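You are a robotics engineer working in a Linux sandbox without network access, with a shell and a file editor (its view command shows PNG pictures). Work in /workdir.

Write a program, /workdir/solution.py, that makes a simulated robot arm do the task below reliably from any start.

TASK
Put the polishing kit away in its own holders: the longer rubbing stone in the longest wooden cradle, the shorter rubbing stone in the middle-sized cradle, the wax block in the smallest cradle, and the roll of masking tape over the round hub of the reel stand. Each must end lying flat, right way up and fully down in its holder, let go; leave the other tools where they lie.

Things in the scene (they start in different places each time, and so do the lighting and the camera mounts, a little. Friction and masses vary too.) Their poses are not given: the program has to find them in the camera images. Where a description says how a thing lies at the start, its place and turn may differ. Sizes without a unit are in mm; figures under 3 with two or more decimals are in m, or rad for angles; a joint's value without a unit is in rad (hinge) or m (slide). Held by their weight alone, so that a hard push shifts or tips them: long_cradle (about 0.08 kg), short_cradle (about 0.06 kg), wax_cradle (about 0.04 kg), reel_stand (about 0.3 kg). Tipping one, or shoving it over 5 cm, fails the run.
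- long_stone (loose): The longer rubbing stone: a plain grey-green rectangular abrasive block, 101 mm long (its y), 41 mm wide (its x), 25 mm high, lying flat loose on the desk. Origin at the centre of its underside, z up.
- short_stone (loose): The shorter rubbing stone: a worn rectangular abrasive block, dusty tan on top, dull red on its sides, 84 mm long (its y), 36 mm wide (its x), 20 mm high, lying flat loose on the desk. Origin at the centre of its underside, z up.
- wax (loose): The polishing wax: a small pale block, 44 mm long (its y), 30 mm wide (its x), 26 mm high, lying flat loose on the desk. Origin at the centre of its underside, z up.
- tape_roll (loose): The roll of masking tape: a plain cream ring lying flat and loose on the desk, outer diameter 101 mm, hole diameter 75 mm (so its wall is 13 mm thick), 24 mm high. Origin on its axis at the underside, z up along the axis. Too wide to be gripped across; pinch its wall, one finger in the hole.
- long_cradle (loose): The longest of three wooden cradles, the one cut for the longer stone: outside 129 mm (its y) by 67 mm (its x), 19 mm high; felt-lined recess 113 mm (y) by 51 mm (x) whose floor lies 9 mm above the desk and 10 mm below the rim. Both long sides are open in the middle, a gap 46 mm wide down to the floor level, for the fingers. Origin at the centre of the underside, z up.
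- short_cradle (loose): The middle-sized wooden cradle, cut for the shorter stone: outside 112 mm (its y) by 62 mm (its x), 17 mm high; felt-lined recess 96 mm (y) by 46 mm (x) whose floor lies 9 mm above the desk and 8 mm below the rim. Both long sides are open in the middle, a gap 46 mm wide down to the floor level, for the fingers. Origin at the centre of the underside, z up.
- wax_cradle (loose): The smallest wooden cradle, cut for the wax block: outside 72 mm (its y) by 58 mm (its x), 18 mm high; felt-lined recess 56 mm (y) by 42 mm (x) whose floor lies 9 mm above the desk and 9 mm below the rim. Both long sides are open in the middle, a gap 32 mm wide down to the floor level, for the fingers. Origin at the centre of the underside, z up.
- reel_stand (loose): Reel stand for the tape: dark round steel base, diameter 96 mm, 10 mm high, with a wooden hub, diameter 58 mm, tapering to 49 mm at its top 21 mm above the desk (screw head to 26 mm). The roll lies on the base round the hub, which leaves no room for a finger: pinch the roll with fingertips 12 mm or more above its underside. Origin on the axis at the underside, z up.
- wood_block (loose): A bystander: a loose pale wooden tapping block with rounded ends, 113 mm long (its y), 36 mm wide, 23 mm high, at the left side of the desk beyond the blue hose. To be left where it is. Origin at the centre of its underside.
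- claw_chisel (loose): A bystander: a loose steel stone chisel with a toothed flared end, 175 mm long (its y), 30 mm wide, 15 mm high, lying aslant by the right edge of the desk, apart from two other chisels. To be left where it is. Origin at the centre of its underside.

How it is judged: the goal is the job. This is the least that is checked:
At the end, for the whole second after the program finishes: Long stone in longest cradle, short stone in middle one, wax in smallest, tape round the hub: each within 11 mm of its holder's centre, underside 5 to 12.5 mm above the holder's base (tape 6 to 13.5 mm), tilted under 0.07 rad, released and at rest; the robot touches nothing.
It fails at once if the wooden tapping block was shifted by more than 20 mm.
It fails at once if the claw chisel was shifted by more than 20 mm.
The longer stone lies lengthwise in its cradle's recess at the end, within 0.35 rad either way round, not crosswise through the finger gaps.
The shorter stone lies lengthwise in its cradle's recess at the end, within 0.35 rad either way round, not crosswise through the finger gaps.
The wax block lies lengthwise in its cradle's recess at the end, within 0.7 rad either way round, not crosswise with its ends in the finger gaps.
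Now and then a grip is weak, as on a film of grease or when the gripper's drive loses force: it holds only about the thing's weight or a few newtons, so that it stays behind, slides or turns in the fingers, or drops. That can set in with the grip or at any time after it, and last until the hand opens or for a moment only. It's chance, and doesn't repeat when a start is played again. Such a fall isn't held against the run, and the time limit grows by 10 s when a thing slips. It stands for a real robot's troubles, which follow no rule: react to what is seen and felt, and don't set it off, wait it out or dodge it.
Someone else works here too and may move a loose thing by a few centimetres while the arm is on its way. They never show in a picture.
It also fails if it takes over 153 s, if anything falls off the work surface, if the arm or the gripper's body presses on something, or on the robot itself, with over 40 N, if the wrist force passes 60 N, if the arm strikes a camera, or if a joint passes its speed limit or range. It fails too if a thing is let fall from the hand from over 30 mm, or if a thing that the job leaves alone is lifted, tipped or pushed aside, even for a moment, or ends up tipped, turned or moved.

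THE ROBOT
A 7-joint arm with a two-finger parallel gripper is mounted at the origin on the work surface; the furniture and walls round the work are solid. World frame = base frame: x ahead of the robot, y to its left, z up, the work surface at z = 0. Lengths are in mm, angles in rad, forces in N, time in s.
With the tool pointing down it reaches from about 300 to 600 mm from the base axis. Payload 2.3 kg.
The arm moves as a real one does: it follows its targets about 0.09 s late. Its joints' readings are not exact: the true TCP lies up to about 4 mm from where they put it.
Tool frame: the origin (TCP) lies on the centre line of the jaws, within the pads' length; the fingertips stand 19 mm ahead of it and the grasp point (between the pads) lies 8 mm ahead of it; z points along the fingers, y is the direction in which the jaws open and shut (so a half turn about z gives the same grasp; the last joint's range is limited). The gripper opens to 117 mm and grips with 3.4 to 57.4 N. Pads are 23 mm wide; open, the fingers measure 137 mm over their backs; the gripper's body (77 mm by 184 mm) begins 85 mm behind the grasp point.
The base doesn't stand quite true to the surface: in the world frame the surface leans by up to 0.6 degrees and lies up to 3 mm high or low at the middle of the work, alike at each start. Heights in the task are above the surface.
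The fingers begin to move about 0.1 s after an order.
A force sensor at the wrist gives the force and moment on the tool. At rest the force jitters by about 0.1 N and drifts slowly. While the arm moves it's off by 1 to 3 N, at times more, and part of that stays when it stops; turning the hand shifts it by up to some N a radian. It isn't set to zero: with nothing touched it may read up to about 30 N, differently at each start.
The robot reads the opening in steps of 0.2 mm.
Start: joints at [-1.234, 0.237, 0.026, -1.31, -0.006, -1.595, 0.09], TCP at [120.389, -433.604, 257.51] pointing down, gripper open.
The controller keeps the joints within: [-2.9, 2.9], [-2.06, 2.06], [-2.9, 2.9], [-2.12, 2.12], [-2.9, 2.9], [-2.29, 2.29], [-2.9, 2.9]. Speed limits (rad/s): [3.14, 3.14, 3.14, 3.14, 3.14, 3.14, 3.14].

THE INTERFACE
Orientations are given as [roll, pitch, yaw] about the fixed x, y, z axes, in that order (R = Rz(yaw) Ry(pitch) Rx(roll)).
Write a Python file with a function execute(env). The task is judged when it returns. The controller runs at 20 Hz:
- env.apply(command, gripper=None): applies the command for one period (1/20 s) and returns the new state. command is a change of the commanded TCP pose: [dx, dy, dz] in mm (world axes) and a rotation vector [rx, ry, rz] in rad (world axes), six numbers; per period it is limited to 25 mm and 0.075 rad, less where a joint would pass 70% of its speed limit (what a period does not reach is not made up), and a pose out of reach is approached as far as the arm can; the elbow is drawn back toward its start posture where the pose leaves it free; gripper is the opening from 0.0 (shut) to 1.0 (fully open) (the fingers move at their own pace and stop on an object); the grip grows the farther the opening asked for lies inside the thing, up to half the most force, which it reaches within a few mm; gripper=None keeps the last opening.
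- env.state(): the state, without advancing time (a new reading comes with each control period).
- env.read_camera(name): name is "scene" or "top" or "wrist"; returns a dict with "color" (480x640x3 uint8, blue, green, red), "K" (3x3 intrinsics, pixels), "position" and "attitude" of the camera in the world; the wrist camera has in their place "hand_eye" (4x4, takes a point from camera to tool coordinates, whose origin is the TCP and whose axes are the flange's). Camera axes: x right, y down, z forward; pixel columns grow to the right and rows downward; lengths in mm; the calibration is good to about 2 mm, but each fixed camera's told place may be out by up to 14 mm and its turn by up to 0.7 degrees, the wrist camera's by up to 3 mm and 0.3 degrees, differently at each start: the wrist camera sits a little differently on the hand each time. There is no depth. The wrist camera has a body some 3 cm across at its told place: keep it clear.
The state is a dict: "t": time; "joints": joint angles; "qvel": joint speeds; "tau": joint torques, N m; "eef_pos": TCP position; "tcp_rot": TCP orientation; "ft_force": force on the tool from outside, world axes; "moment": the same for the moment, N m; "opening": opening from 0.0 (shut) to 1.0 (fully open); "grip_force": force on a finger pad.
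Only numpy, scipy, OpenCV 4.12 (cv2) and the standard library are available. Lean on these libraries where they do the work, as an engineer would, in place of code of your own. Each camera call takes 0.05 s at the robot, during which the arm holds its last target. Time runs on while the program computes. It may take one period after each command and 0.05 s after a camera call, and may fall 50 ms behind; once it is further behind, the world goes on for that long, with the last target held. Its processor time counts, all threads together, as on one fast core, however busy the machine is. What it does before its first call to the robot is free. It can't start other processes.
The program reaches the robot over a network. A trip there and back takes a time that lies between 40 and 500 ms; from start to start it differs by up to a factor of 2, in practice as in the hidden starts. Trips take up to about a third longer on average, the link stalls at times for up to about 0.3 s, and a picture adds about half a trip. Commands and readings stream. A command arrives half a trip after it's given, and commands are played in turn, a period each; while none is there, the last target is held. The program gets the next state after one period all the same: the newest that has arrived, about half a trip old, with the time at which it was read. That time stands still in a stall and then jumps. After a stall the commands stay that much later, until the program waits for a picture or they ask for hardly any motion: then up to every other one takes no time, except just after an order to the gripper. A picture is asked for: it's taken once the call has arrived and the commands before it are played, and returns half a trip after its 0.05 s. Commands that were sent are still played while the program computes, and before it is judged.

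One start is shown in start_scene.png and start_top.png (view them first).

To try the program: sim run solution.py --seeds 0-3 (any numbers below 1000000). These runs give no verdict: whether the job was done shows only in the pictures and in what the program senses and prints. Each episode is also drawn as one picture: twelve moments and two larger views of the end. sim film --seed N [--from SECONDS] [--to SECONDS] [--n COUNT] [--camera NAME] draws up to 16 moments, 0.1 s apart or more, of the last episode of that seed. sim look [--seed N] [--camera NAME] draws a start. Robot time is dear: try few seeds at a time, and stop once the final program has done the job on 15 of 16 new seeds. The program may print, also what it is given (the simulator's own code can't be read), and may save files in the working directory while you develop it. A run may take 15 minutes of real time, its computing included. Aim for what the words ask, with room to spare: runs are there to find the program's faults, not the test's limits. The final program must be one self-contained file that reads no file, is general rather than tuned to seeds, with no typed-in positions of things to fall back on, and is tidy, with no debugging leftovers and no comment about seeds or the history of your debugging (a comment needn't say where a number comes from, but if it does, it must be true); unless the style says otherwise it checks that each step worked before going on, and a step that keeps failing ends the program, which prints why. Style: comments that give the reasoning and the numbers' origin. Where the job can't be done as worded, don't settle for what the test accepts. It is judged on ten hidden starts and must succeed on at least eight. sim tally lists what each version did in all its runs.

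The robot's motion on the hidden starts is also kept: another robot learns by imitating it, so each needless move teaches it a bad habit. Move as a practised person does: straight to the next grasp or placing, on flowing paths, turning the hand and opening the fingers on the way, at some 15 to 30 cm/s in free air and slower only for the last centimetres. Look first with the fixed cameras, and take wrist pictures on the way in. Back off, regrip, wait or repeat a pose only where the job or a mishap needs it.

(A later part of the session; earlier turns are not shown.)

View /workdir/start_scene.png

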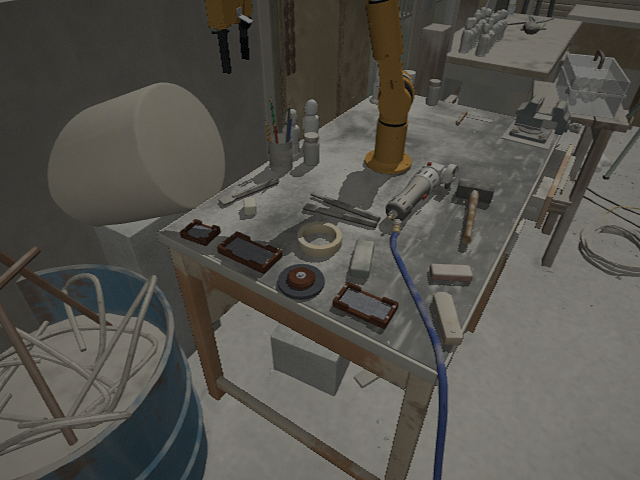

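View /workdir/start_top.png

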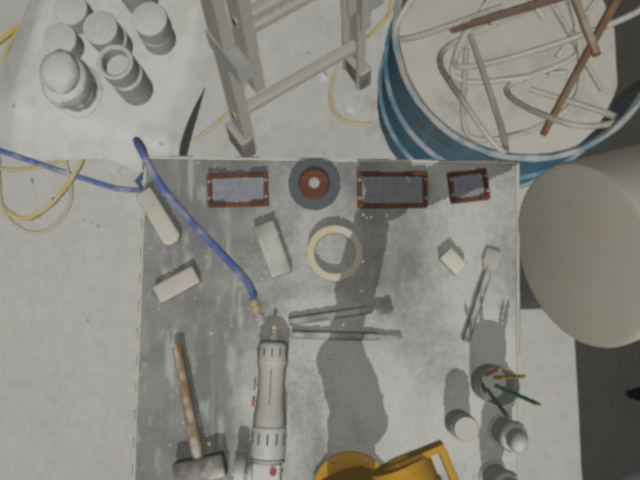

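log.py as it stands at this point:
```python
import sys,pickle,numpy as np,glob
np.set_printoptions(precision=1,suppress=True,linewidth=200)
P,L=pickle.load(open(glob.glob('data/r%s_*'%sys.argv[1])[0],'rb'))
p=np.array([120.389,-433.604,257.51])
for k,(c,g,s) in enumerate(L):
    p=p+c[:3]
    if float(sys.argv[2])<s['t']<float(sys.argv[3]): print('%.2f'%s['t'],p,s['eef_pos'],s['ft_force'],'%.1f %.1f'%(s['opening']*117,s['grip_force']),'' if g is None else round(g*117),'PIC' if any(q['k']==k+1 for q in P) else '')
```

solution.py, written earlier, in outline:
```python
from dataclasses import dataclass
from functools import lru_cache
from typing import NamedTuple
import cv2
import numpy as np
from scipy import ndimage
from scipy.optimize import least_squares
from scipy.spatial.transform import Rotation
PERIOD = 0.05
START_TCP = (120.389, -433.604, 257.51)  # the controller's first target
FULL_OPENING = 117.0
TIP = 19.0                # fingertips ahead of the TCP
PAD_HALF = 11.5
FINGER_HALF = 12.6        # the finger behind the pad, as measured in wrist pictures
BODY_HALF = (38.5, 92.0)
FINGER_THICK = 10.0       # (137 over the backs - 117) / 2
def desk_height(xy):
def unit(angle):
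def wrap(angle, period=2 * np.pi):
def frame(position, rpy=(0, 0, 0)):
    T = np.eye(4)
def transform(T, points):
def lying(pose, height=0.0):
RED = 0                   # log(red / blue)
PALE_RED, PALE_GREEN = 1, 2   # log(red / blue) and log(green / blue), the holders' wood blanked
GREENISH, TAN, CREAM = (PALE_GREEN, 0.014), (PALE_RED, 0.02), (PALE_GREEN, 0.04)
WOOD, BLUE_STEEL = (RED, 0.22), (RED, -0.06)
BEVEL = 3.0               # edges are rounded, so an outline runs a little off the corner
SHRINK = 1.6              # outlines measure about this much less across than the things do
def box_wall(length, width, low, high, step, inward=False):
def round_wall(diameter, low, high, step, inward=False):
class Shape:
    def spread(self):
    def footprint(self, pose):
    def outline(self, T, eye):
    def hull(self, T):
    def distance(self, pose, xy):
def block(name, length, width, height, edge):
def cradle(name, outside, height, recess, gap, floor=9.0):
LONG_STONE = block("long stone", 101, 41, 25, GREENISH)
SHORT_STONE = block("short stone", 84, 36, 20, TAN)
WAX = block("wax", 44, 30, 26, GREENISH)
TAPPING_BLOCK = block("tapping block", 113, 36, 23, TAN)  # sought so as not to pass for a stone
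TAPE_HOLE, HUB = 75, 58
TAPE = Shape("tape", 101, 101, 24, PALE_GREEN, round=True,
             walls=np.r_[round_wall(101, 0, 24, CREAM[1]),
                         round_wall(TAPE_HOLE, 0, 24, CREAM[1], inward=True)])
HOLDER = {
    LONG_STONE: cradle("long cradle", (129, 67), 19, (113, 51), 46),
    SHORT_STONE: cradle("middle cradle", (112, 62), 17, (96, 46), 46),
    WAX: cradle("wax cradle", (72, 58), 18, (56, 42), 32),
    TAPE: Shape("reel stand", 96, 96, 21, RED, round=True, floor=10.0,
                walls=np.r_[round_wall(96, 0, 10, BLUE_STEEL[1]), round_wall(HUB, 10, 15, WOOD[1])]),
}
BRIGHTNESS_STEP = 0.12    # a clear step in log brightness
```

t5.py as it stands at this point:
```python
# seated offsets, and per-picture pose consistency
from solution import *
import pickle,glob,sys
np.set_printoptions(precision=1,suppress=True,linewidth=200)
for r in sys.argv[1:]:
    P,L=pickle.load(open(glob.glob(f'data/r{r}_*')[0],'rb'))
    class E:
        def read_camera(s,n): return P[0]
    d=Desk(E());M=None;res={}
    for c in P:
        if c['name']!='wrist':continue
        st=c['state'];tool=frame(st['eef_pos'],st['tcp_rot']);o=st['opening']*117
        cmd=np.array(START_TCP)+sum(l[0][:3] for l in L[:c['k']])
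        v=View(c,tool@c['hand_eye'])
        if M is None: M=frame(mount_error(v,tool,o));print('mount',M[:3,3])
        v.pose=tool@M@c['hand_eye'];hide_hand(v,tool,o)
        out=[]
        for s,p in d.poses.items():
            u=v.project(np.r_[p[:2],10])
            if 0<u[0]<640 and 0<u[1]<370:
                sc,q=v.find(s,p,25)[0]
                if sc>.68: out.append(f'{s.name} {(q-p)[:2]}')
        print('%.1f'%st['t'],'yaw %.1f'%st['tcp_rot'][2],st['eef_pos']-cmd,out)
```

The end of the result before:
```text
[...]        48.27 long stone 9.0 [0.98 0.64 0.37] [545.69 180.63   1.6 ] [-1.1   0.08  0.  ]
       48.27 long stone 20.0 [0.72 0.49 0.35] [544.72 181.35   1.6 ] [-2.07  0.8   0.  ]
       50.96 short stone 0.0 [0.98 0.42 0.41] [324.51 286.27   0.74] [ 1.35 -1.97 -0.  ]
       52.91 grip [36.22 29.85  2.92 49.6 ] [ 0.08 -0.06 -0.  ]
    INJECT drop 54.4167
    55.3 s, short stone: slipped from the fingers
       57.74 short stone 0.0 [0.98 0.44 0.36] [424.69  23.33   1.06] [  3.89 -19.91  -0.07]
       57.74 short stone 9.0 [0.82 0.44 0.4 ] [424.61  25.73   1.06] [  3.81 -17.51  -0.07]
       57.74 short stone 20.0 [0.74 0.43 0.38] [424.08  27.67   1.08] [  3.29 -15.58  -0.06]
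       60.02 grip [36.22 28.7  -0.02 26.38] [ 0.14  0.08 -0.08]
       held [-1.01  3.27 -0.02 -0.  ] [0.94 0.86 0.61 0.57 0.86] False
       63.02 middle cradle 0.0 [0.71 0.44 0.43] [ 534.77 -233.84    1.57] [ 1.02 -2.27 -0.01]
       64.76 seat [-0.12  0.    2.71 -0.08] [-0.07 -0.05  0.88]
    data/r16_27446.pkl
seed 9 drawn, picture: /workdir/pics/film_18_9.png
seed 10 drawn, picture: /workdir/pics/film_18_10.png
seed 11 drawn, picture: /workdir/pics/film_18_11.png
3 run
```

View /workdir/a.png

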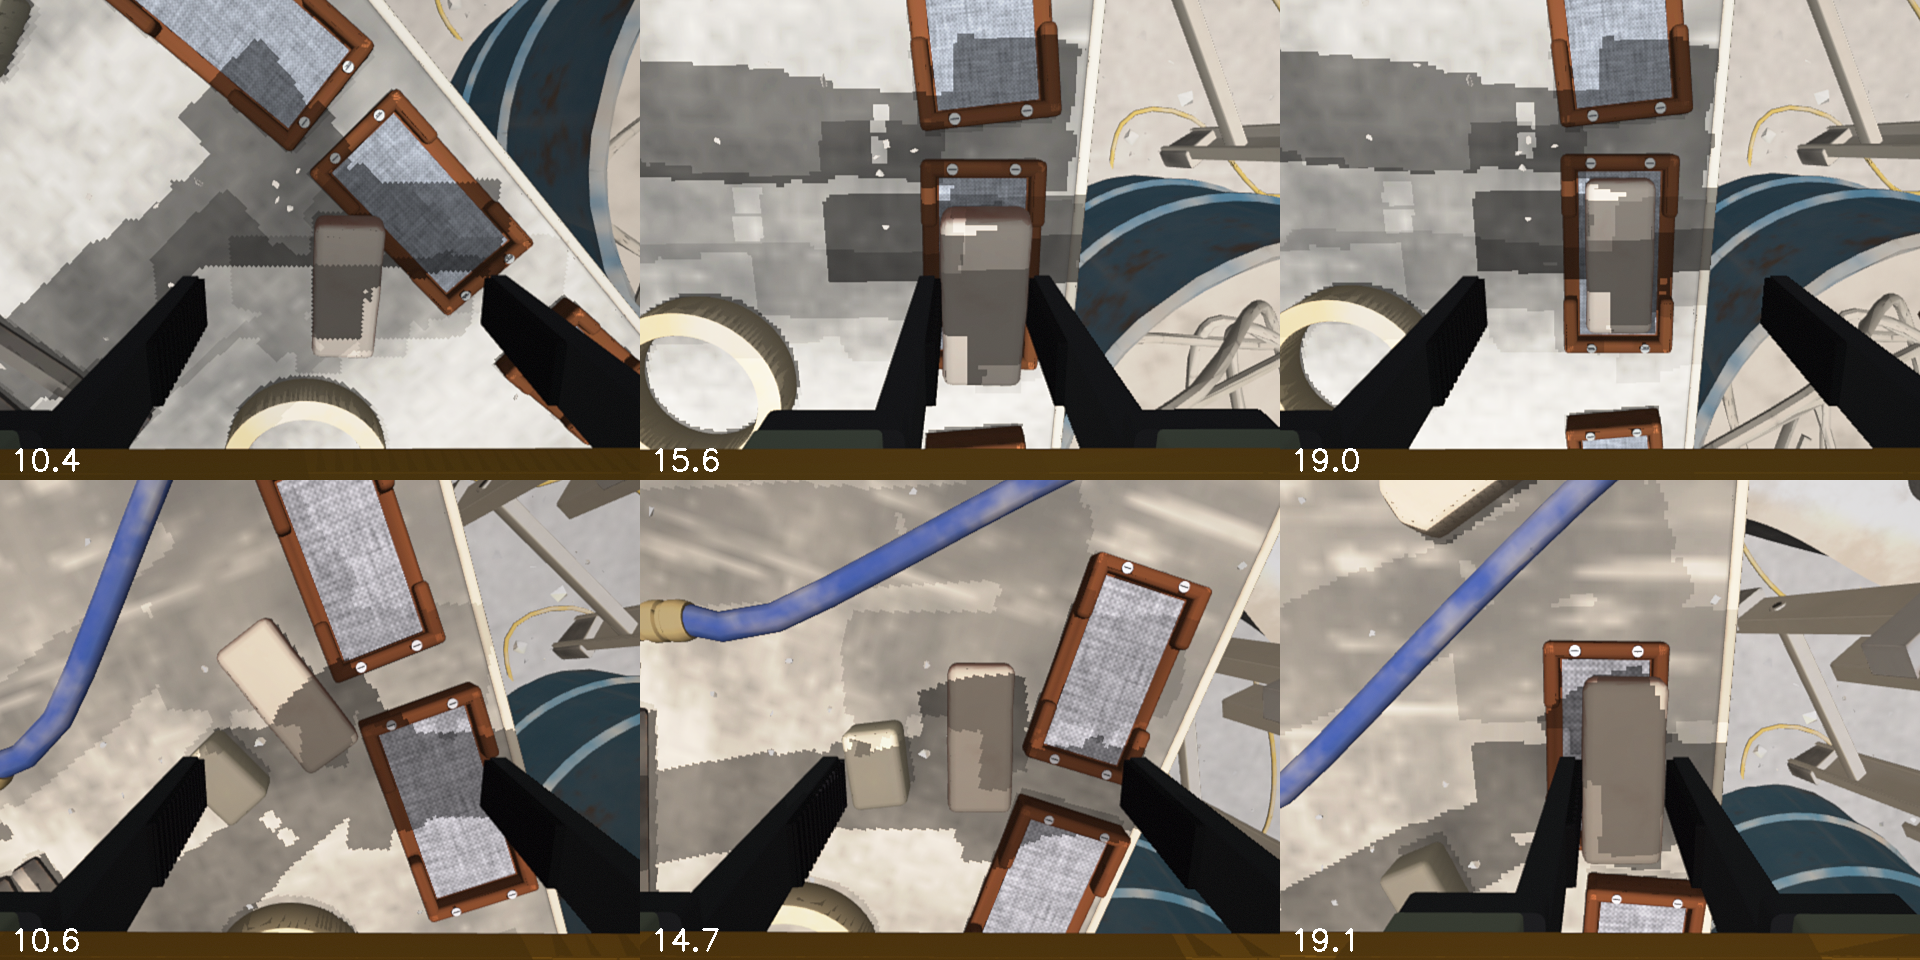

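```bash
cd /workdir; python3 - <<'E'
import pickle,cv2,numpy as np,glob
ims=[]
for r,ts in ((14,(15.3,20.9,51.9,55.7,63.5,67.5)),(15,(8.4,49.6,51.4))):
    P,L=pickle.load(open(glob.glob(f'data/r{r}_*')[0],'rb'))
    for t in ts:
        c=min(P,key=lambda c:abs(c['state']['t']-t));i=c['color'].copy();cv2.putText(i,'%.1f'%t,(10,470),0,1,(255,255,255),2);ims.append(i)
cv2.imwrite('a.png',np.vstack([np.hstack(ims[i:i+3]) for i in range(0,9,3)]))
E
python3 log.py 14 18.3 19.4; python3 log.py 16 42.5 46.4
```

View /workdir/a.png

```text
18.36 [548.9 -74.4  39.3] [551.9 -74.7  59.9] [-3.5 -2.5 -5.3] 30.3 28.7  
18.42 [548.9 -74.4  38.2] [550.8 -74.6  53.7] [-3.  -3.9 -5.9] 30.3 28.7  
18.47 [548.9 -74.4  37.2] [550.  -74.5  49.1] [-3.3 -2.9 -5.8] 30.3 28.7  
18.52 [548.9 -74.4  36.1] [549.6 -74.5  45.6] [-3.2 -2.8 -6.2] 30.3 28.7  
18.57 [548.9 -74.4  35.1] [549.4 -74.5  43.3] [-3.1 -2.6 -6.1] 30.3 28.7  
18.59 [548.9 -74.4  34. ] [549.4 -74.5  42.5] [-2.8 -2.3 -5.7] 30.3 28.7  
18.59 [548.9 -74.4  33. ] [549.4 -74.5  42.5] [-2.8 -2.3 -5.7] 30.3 28.7  
18.64 [548.9 -74.4  32.3] [549.4 -74.5  41.3] [-3.3 -2.7 -6. ] 30.3 28.7  
18.69 [548.9 -74.4  32. ] [549.4 -74.5  40.2] [-2.8 -2.7 -5.8] 30.3 28.7  
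18.82 [548.9 -74.4  31.9] [549.2 -74.5  37.5] [-3.3 -2.6 -5.4] 30.3 28.7  
18.87 [548.9 -74.4  31.9] [549.1 -74.5  36.4] [-3.1 -2.2 -5.4] 30.3 28.7  
18.91 [548.9 -74.4  31.9] [549.1 -74.5  36. ] [-3.2 -2.6 -3.8] 30.3 28.7  
18.96 [548.9 -74.4  31.9] [549.2 -74.5  35.9] [-3.3 -2.1  0.4] 30.3 28.7  
19.01 [548.9 -74.4  35.4] [549.1 -74.4  35.8] [-3.6 -2.3  2. ] 30.3 28.7  
19.07 [548.9 -74.4  35.4] [549.2 -74.4  35.8] [-5.2 -2.3  5.2] 30.3 28.7 40 
19.12 [548.9 -74.4  35.4] [549.2 -74.4  35.7] [-5.7 -2.1  6.2] 30.3 28.7  
19.15 [548.9 -74.4  35.4] [549.2 -74.4  35.7] [-5.8 -2.   6.8] 30.3 28.7  
19.20 [548.9 -74.4  35.4] [549.2 -74.4  35.7] [-6.  -1.9  7.2] 30.3 28.7  
19.27 [548.9 -74.4  35.4] [549.7 -74.5  35.7] [-4.4 -2.2  6.2] 30.3 28.7  
19.32 [548.9 -74.4  35.8] [549.7 -74.5  35.7] [-4.3 -2.4  6. ] 30.3 28.7  
19.32 [548.9 -74.4  37.5] [549.7 -74.5  35.7] [-3.7 -2.4  5.5] 30.3 28.7  
19.34 [548.9 -74.4  41.4] [549.7 -74.5  35.7] [-3.  -2.4  5.3] 30.3 28.7  
19.39 [548.9 -74.5  47.3] [549.7 -74.5  35.7] [-3.  -2.5  5.2] 30.3 28.7  
42.53 [546.8 180.3  39.2] [547.2 182.4  49.4] [-3.1  5.8 -7.3] 40.6 28.6  
42.58 [546.8 180.3  38.2] [546.3 181.7  47.7] [-3.3  5.7 -6.3] 40.6 28.6  
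42.62 [546.8 180.3  37.1] [545.8 181.1  46.8] [-3.3  5.6 -6.1] 40.6 28.6  
42.67 [546.8 180.3  36.1] [545.6 180.6  46. ] [-3.8  5.5 -6. ] 40.6 28.6  
42.72 [546.8 180.3  35. ] [545.9 180.4  44.9] [-3.4  6.1 -6.3] 40.6 28.6  
42.78 [546.8 180.3  34. ] [546.4 180.4  43.5] [-3.3  6.1 -5.8] 40.6 28.6  
42.83 [546.8 180.3  33. ] [546.5 180.3  42.5] [-3.1  6.1 -6.1] 40.6 28.6  
42.88 [546.8 180.3  32.3] [546.5 180.2  41.4] [-3.2  6.  -5.8] 40.6 28.6  
42.92 [546.8 180.3  32. ] [546.6 180.3  40.4] [-3.2  5.8 -6. ] 40.6 28.6  
42.98 [546.8 180.3  31.9] [546.6 180.3  39.3] [-3.7  5.8 -6. ] 40.6 28.6  
43.03 [546.8 180.3  31.9] [546.6 180.3  38.1] [-3.7  6.  -5.9] 40.6 28.6  
43.08 [546.8 180.3  31.9] [546.7 180.3  37. ] [-3.4  6.1 -6.1] 40.6 28.6  
43.13 [546.8 180.3  31.9] [546.7 180.3  35.9] [-3.2  5.9 -6.6] 40.6 28.6  
43.17 [546.8 180.3  31.9] [546.7 180.3  35. ] [-3.3  5.6 -6.6] 40.6 28.6  
43.23 [546.8 180.3  31.9] [546.7 180.3  34.1] [-3.6  5.8 -6.3] 40.6 28.6  
43.27 [546.8 180.3  31.9] [546.7 180.3  33.3] [-3.3  5.5 -6.1] 40.6 28.6  
43.29 [546.8 180.3  31.9] [546.7 180.2  32.9] [-3.3  6.  -6.2] 40.6 28.6  
43.34 [546.8 180.3  31.9] [546.7 180.2  32.3] [-3.4  5.6 -6.2] 40.6 28.6  
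43.39 [546.8 180.3  31.9] [546.7 180.2  31.9] [-3.2  5.4 -6.3] 40.6 28.6  
43.48 [546.8 180.3  31.9] [546.8 180.2  31.9] [-3.2  5.7 -6.2] 40.6 28.6  
43.53 [546.8 180.3  31.9] [546.8 180.2  31.9] [-3.2  5.6 -6.3] 40.6 28.6  
43.58 [546.8 180.3  31.9] [546.8 180.1  31.9] [-3.4  5.5 -6.1] 40.6 28.6  
43.63 [546.8 180.3  31.9] [546.8 180.1  31.9] [-3.4  5.4 -6.3] 40.6 28.6  
43.67 [546.8 180.3  31.9] [546.8 180.1  31.9] [-3.4  5.6 -6.1] 40.6 28.6  
43.72 [546.8 180.3  31.9] [546.8 180.1  31.9] [-3.4  5.4 -6.3] 40.6 28.6  
43.77 [546.8 180.3  31.9] [546.8 180.1  31.9] [-3.3  5.6 -6.2] 40.6 28.6  
43.82 [546.8 180.3  31.9] [546.8 180.2  31.9] [-3.5  5.8 -6. ] 40.6 28.6  
43.87 [546.8 180.3  31.9] [546.8 180.2  31.9] [-3.2  5.6 -6.3] 40.6 28.6  
43.93 [546.8 180.3  31.9] [546.8 180.2  31.9] [-3.3  5.6 -6. ] 40.6 28.6  
43.98 [546.8 180.3  31.9] [546.7 180.2  31.9] [-3.3  5.5 -6.2] 40.6 28.6  
44.03 [546.8 180.3  31.9] [546.8 180.2  31.9] [-3.3  5.7 -6.3] 40.6 28.6  
44.08 [546.8 180.3  31.9] [546.7 180.2  31.9] [-3.3  5.7 -6.3] 40.6 28.6  
44.13 [546.8 180.3  31.9] [546.7 180.3  31.9] [-3.1  5.8 -6.3] 40.6 28.6  
44.18 [546.8 180.3  31.8] [546.7 180.3  31.9] [-3.2  5.8 -6.3] 40.6 28.6  
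44.23 [546.8 180.3  31.5] [546.7 180.3  31.9] [-3.2  5.7 -6.2] 40.6 28.6  
44.28 [546.8 180.3  30.8] [546.7 180.3  31.9] [-3.2  5.7 -6.1] 40.6 28.6  
44.30 [546.8 180.3  30. ] [546.7 180.3  31.9] [-3.3  5.7 -6.1] 40.6 28.6  
44.34 [546.8 180.3  29.3] [546.7 180.3  31.9] [-3.4  5.6 -6. ] 40.6 28.6  
44.39 [546.8 180.3  29. ] [546.7 180.3  31.9] [-3.2  5.7 -6.1] 40.6 28.6  
44.47 [546.8 180.3  28.9] [546.7 180.3  31.9] [-3.3  5.7 -6.2] 40.6 28.6  
44.52 [546.8 180.3  28.9] [546.7 180.3  31.9] [-3.4  5.8 -6.1] 40.6 28.6  
44.56 [546.8 180.3  28.9] [546.8 180.3  31.9] [-3.3  5.7 -6. ] 40.6 28.6  
44.61 [546.8 180.3  28.9] [546.9 180.3  31.7] [-3.5  5.8 -5.7] 40.6 28.6  
44.66 [546.8 180.3  28.9] [547.  180.4  31.3] [-3.2  5.9 -5.9] 40.6 28.6  
44.69 [546.8 180.3  28.9] [547.1 180.4  30.9] [-3.2  5.8 -6. ] 40.6 28.6  
44.69 [546.8 180.3  28.9] [547.1 180.4  30.9] [-3.2  5.8 -6. ] 40.6 28.6  
44.69 [546.8 180.3  28.9] [547.1 180.4  30.9] [-3.2  5.8 -6. ] 40.6 28.6  
44.78 [546.8 180.3  28.9] [546.9 180.3  29.5] [-3.1  5.9 -6.4] 40.6 28.6  
44.92 [546.8 180.3  28.9] [546.8 180.3  28.8] [-3.2  5.6 -6.5] 40.6 28.6  
44.97 [546.8 180.3  28.9] [546.9 180.3  28.9] [-3.1  5.8 -6.4] 40.6 28.6  
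45.02 [546.8 180.3  28.9] [546.9 180.3  28.8] [-3.2  5.7 -6.4] 40.6 28.6  
45.07 [546.8 180.3  28.9] [546.9 180.3  28.9] [-3.1  5.7 -6.4] 40.6 28.6  
45.12 [546.8 180.3  28.9] [546.8 180.3  28.8] [-3.3  5.8 -6.4] 40.6 28.6  
45.17 [546.8 180.3  28.9] [546.8 180.3  28.8] [-3.2  5.8 -6.5] 40.6 28.6  
45.23 [546.8 180.3  28.9] [546.8 180.4  28.9] [-3.2  5.7 -6.6] 40.6 28.6  
45.28 [546.8 180.3  28.9] [546.8 180.3  28.8] [-3.2  5.8 -6.4] 40.6 28.6  
45.33 [546.8 180.3  28.9] [546.8 180.3  28.9] [-3.3  5.7 -6.6] 40.6 28.6  
45.38 [546.8 180.3  28.9] [546.8 180.3  28.9] [-3.2  5.7 -6.4] 40.6 28.6  
45.42 [546.8 180.3  28.9] [546.8 180.3  28.8] [-3.3  5.6 -6.6] 40.6 28.6  
45.47 [546.8 180.3  28.9] [546.8 180.3  28.9] [-3.1  5.7 -6.4] 40.6 28.6  
45.48 [546.8 180.3  28.9] [546.8 180.3  28.9] [-3.2  5.7 -6.7] 40.6 28.6  
45.52 [546.8 180.3  28.9] [546.8 180.3  28.8] [-3.3  5.5 -6.5] 40.6 28.6  
45.58 [546.8 180.3  28.9] [546.8 180.3  28.9] [-3.2  5.5 -6.7] 40.6 28.6  
45.67 [546.8 180.3  28.8] [546.8 180.3  28.8] [-3.3  5.7 -6.5] 40.6 28.6  
45.73 [546.8 180.3  28.5] [546.8 180.3  28.9] [-3.4  5.6 -6.7] 40.6 28.6  
45.73 [546.8 180.3  27.8] [546.8 180.3  28.9] [-3.4  5.6 -6.7] 40.6 28.6  
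45.77 [546.8 180.3  27. ] [546.8 180.3  28.9] [-3.4  5.6 -6.6] 40.6 28.6  
45.83 [546.8 180.3  26.3] [546.8 180.3  28.9] [-3.3  5.6 -6.7] 40.6 28.6  
45.88 [546.8 180.3  26. ] [546.8 180.3  28.9] [-3.3  5.6 -6.6] 40.6 28.6  
45.98 [546.8 180.3  25.9] [546.8 180.3  28.9] [-3.3  5.6 -6.8] 40.6 28.6  
46.02 [546.8 180.3  25.9] [546.8 180.3  28.9] [-3.2  5.6 -6.7] 40.6 28.6  
46.07 [546.8 180.3  25.9] [546.8 180.3  28.8] [-3.1  5.7 -6.4] 40.6 28.6  
46.11 [546.8 180.3  25.9] [546.8 180.3  28.7] [-3.2  5.8 -6.5] 40.6 28.6  
46.11 [546.8 180.3  25.9] [546.8 180.3  28.7] [-3.2  5.8 -6.5] 40.6 28.6  
46.13 [546.8 180.3  25.9] [546.8 180.3  28.5] [-3.2  5.6 -6.2] 40.6 28.6  
46.18 [546.8 180.3  25.9] [546.8 180.4  28.1] [-3.   5.7 -6.4] 40.6 28.6  
46.23 [546.8 180.3  25.9] [546.9 180.4  28.1] [-4.1  5.7 -3.5] 40.6 28.6  
46.37 [546.8 180.3  25.9] [547.3 180.5  28. ] [-5.3  5.4  0.7] 40.6 28.6 51 
46.38 [546.8 180.3  25.9] [547.3 180.5  28. ] [-5.3  5.3  0.9] 40.6 28.6
```

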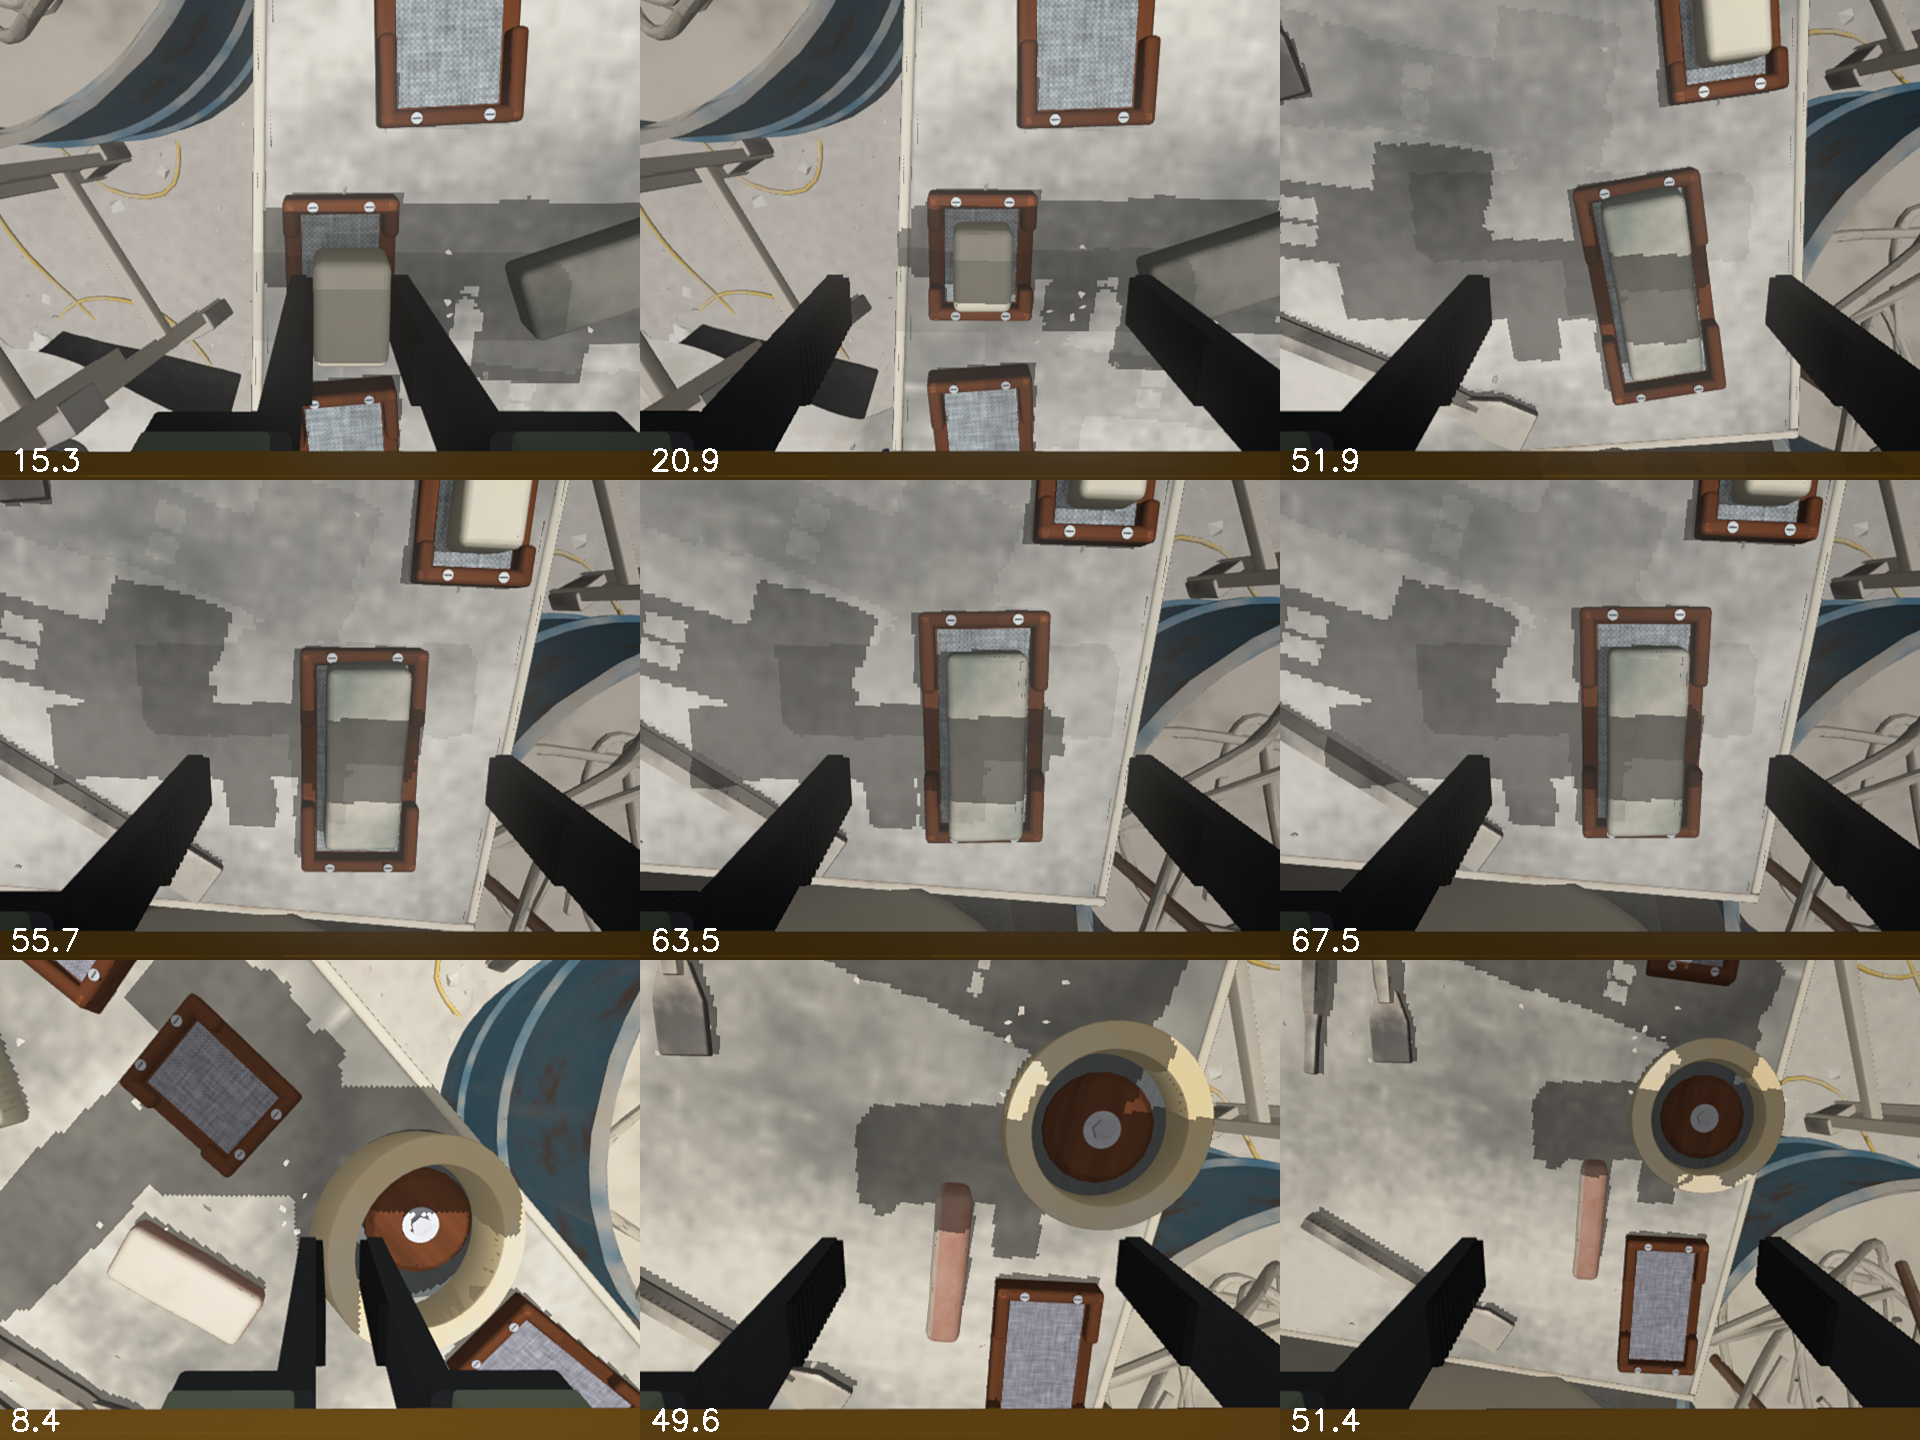

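```bash
cd /workdir; cat > t8.py <<'E'
from solution import *
import pickle,glob
np.set_printoptions(precision=2,suppress=True,linewidth=200)
for r in range(5,17):
    P,L=pickle.load(open(glob.glob(f'data/r{r}_*')[0],'rb'))
    o=[]
    for c in (P[0],P[2],P[-3]):
        v=View(c,np.eye(4));R=v.ratios[0][:420];w=cv2.erode(((R>.3)&(v.light[:420,:,1]<85)).astype('u1'),np.ones((3,3)))>0
        o.append((np.percentile(v.light.reshape(-1,3),.5,axis=0)-4,np.percentile(R[w],[10,50,90])))
    print(r,*[a for b in o for a in b])
ims=[]
for r,ts in ((14,(15.3,51.9)),(15,(49.6,))):
    P,L=pickle.load(open(glob.glob(f'data/r{r}_*')[0],'rb'))
    for t in ts:
        c=min(P,key=lambda c:abs(c['state']['t']-t));v=View(c,np.eye(4))
        ims.append(np.vstack([np.clip(50+v.ratios[0]*200,0,255),np.clip(128+v.ratios[2]*1000,0,255)]))
print(v.ratios[0][330,300:310],v.ratios[0][250,310:320],v.light[250,315])
cv2.imwrite('a.png',np.hstack(ims).astype('u1'))
E
python3 t8.py
```

View /workdir/a.png

```text
5 [32.1  52.24 42.97] [0.39 0.69 0.81] [13.19 11.57 11.48] [0.72 0.82 0.85] [10.89  9.41  9.35] [0.73 0.83 0.85]
6 [17.23 41.8  31.81] [0.42 0.72 0.84] [14.61 16.85 16.53] [0.44 0.65 0.82] [14.35 18.18 17.85] [0.47 0.66 0.8 ]
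7 [23.45 46.82 39.6 ] [0.4  0.73 0.85] [10.68  9.45  9.71] [0.74 0.79 0.87] [7.69 6.73 6.91] [0.77 0.85 0.89]
8 [18.66 43.93 33.93] [0.4  0.69 0.8 ] [17.65 16.6  16.86] [0.65 0.69 0.78] [17.91 16.68 17.  ] [0.64 0.67 0.78]
9 [21.05 29.09 21.42] [0.4  0.74 0.87] [7.26 6.76 7.07] [0.8  0.86 0.89] [6.55 5.95 6.03] [0.76 0.84 0.88]
10 [34.72 36.44 26.12] [0.4  0.74 0.84] [10.87 21.62 22.96] [0.54 0.67 0.82] [10.65 16.57 16.86] [0.41 0.54 0.7 ]
11 [23.51 35.57 33.97] [0.39 0.5  1.15] [7.2  6.73 6.85] [0.85 0.88 0.91] [5.69 5.24 5.32] [0.85 0.89 0.92]
12 [11.18 28.56 20.23] [0.42 0.78 0.91] [7.96 6.93 7.28] [0.8  0.87 0.91] [8.84 7.86 8.16] [0.8  0.89 0.91]
13 [22.37 37.59 29.13] [0.42 0.77 0.9 ] [7.84 6.25 7.4 ] [0.8  0.88 0.91] [8.23 6.74 7.84] [0.4  0.48 0.53]
14 [24.79 35.46 25.53] [0.41 0.77 0.89] [9.83 9.96 9.53] [0.46 0.54 0.62] [ 8.47 10.57 10.06] [0.39 0.52 0.82]
15 [32.75 53.22 41.05] [0.4  0.67 1.27] [17.35 16.36 17.47] [0.72 0.77 0.86] [ 9.96 10.06 10.2 ] [0.74 0.84 0.88]
16 [32.12 41.56 32.32] [0.39 0.71 0.83] [12.19 10.87 11.46] [0.78 0.83 0.87] [8.53 7.32 7.79] [0.78 0.84 0.87]
[0.29 0.29 0.29 0.29 0.3  0.3  0.31 0.31 0.31 0.31] [0.26 0.27 0.27 0.27 0.27 0.27 0.26 0.26 0.27 0.27] [ 75.46  86.37 108.97]
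```

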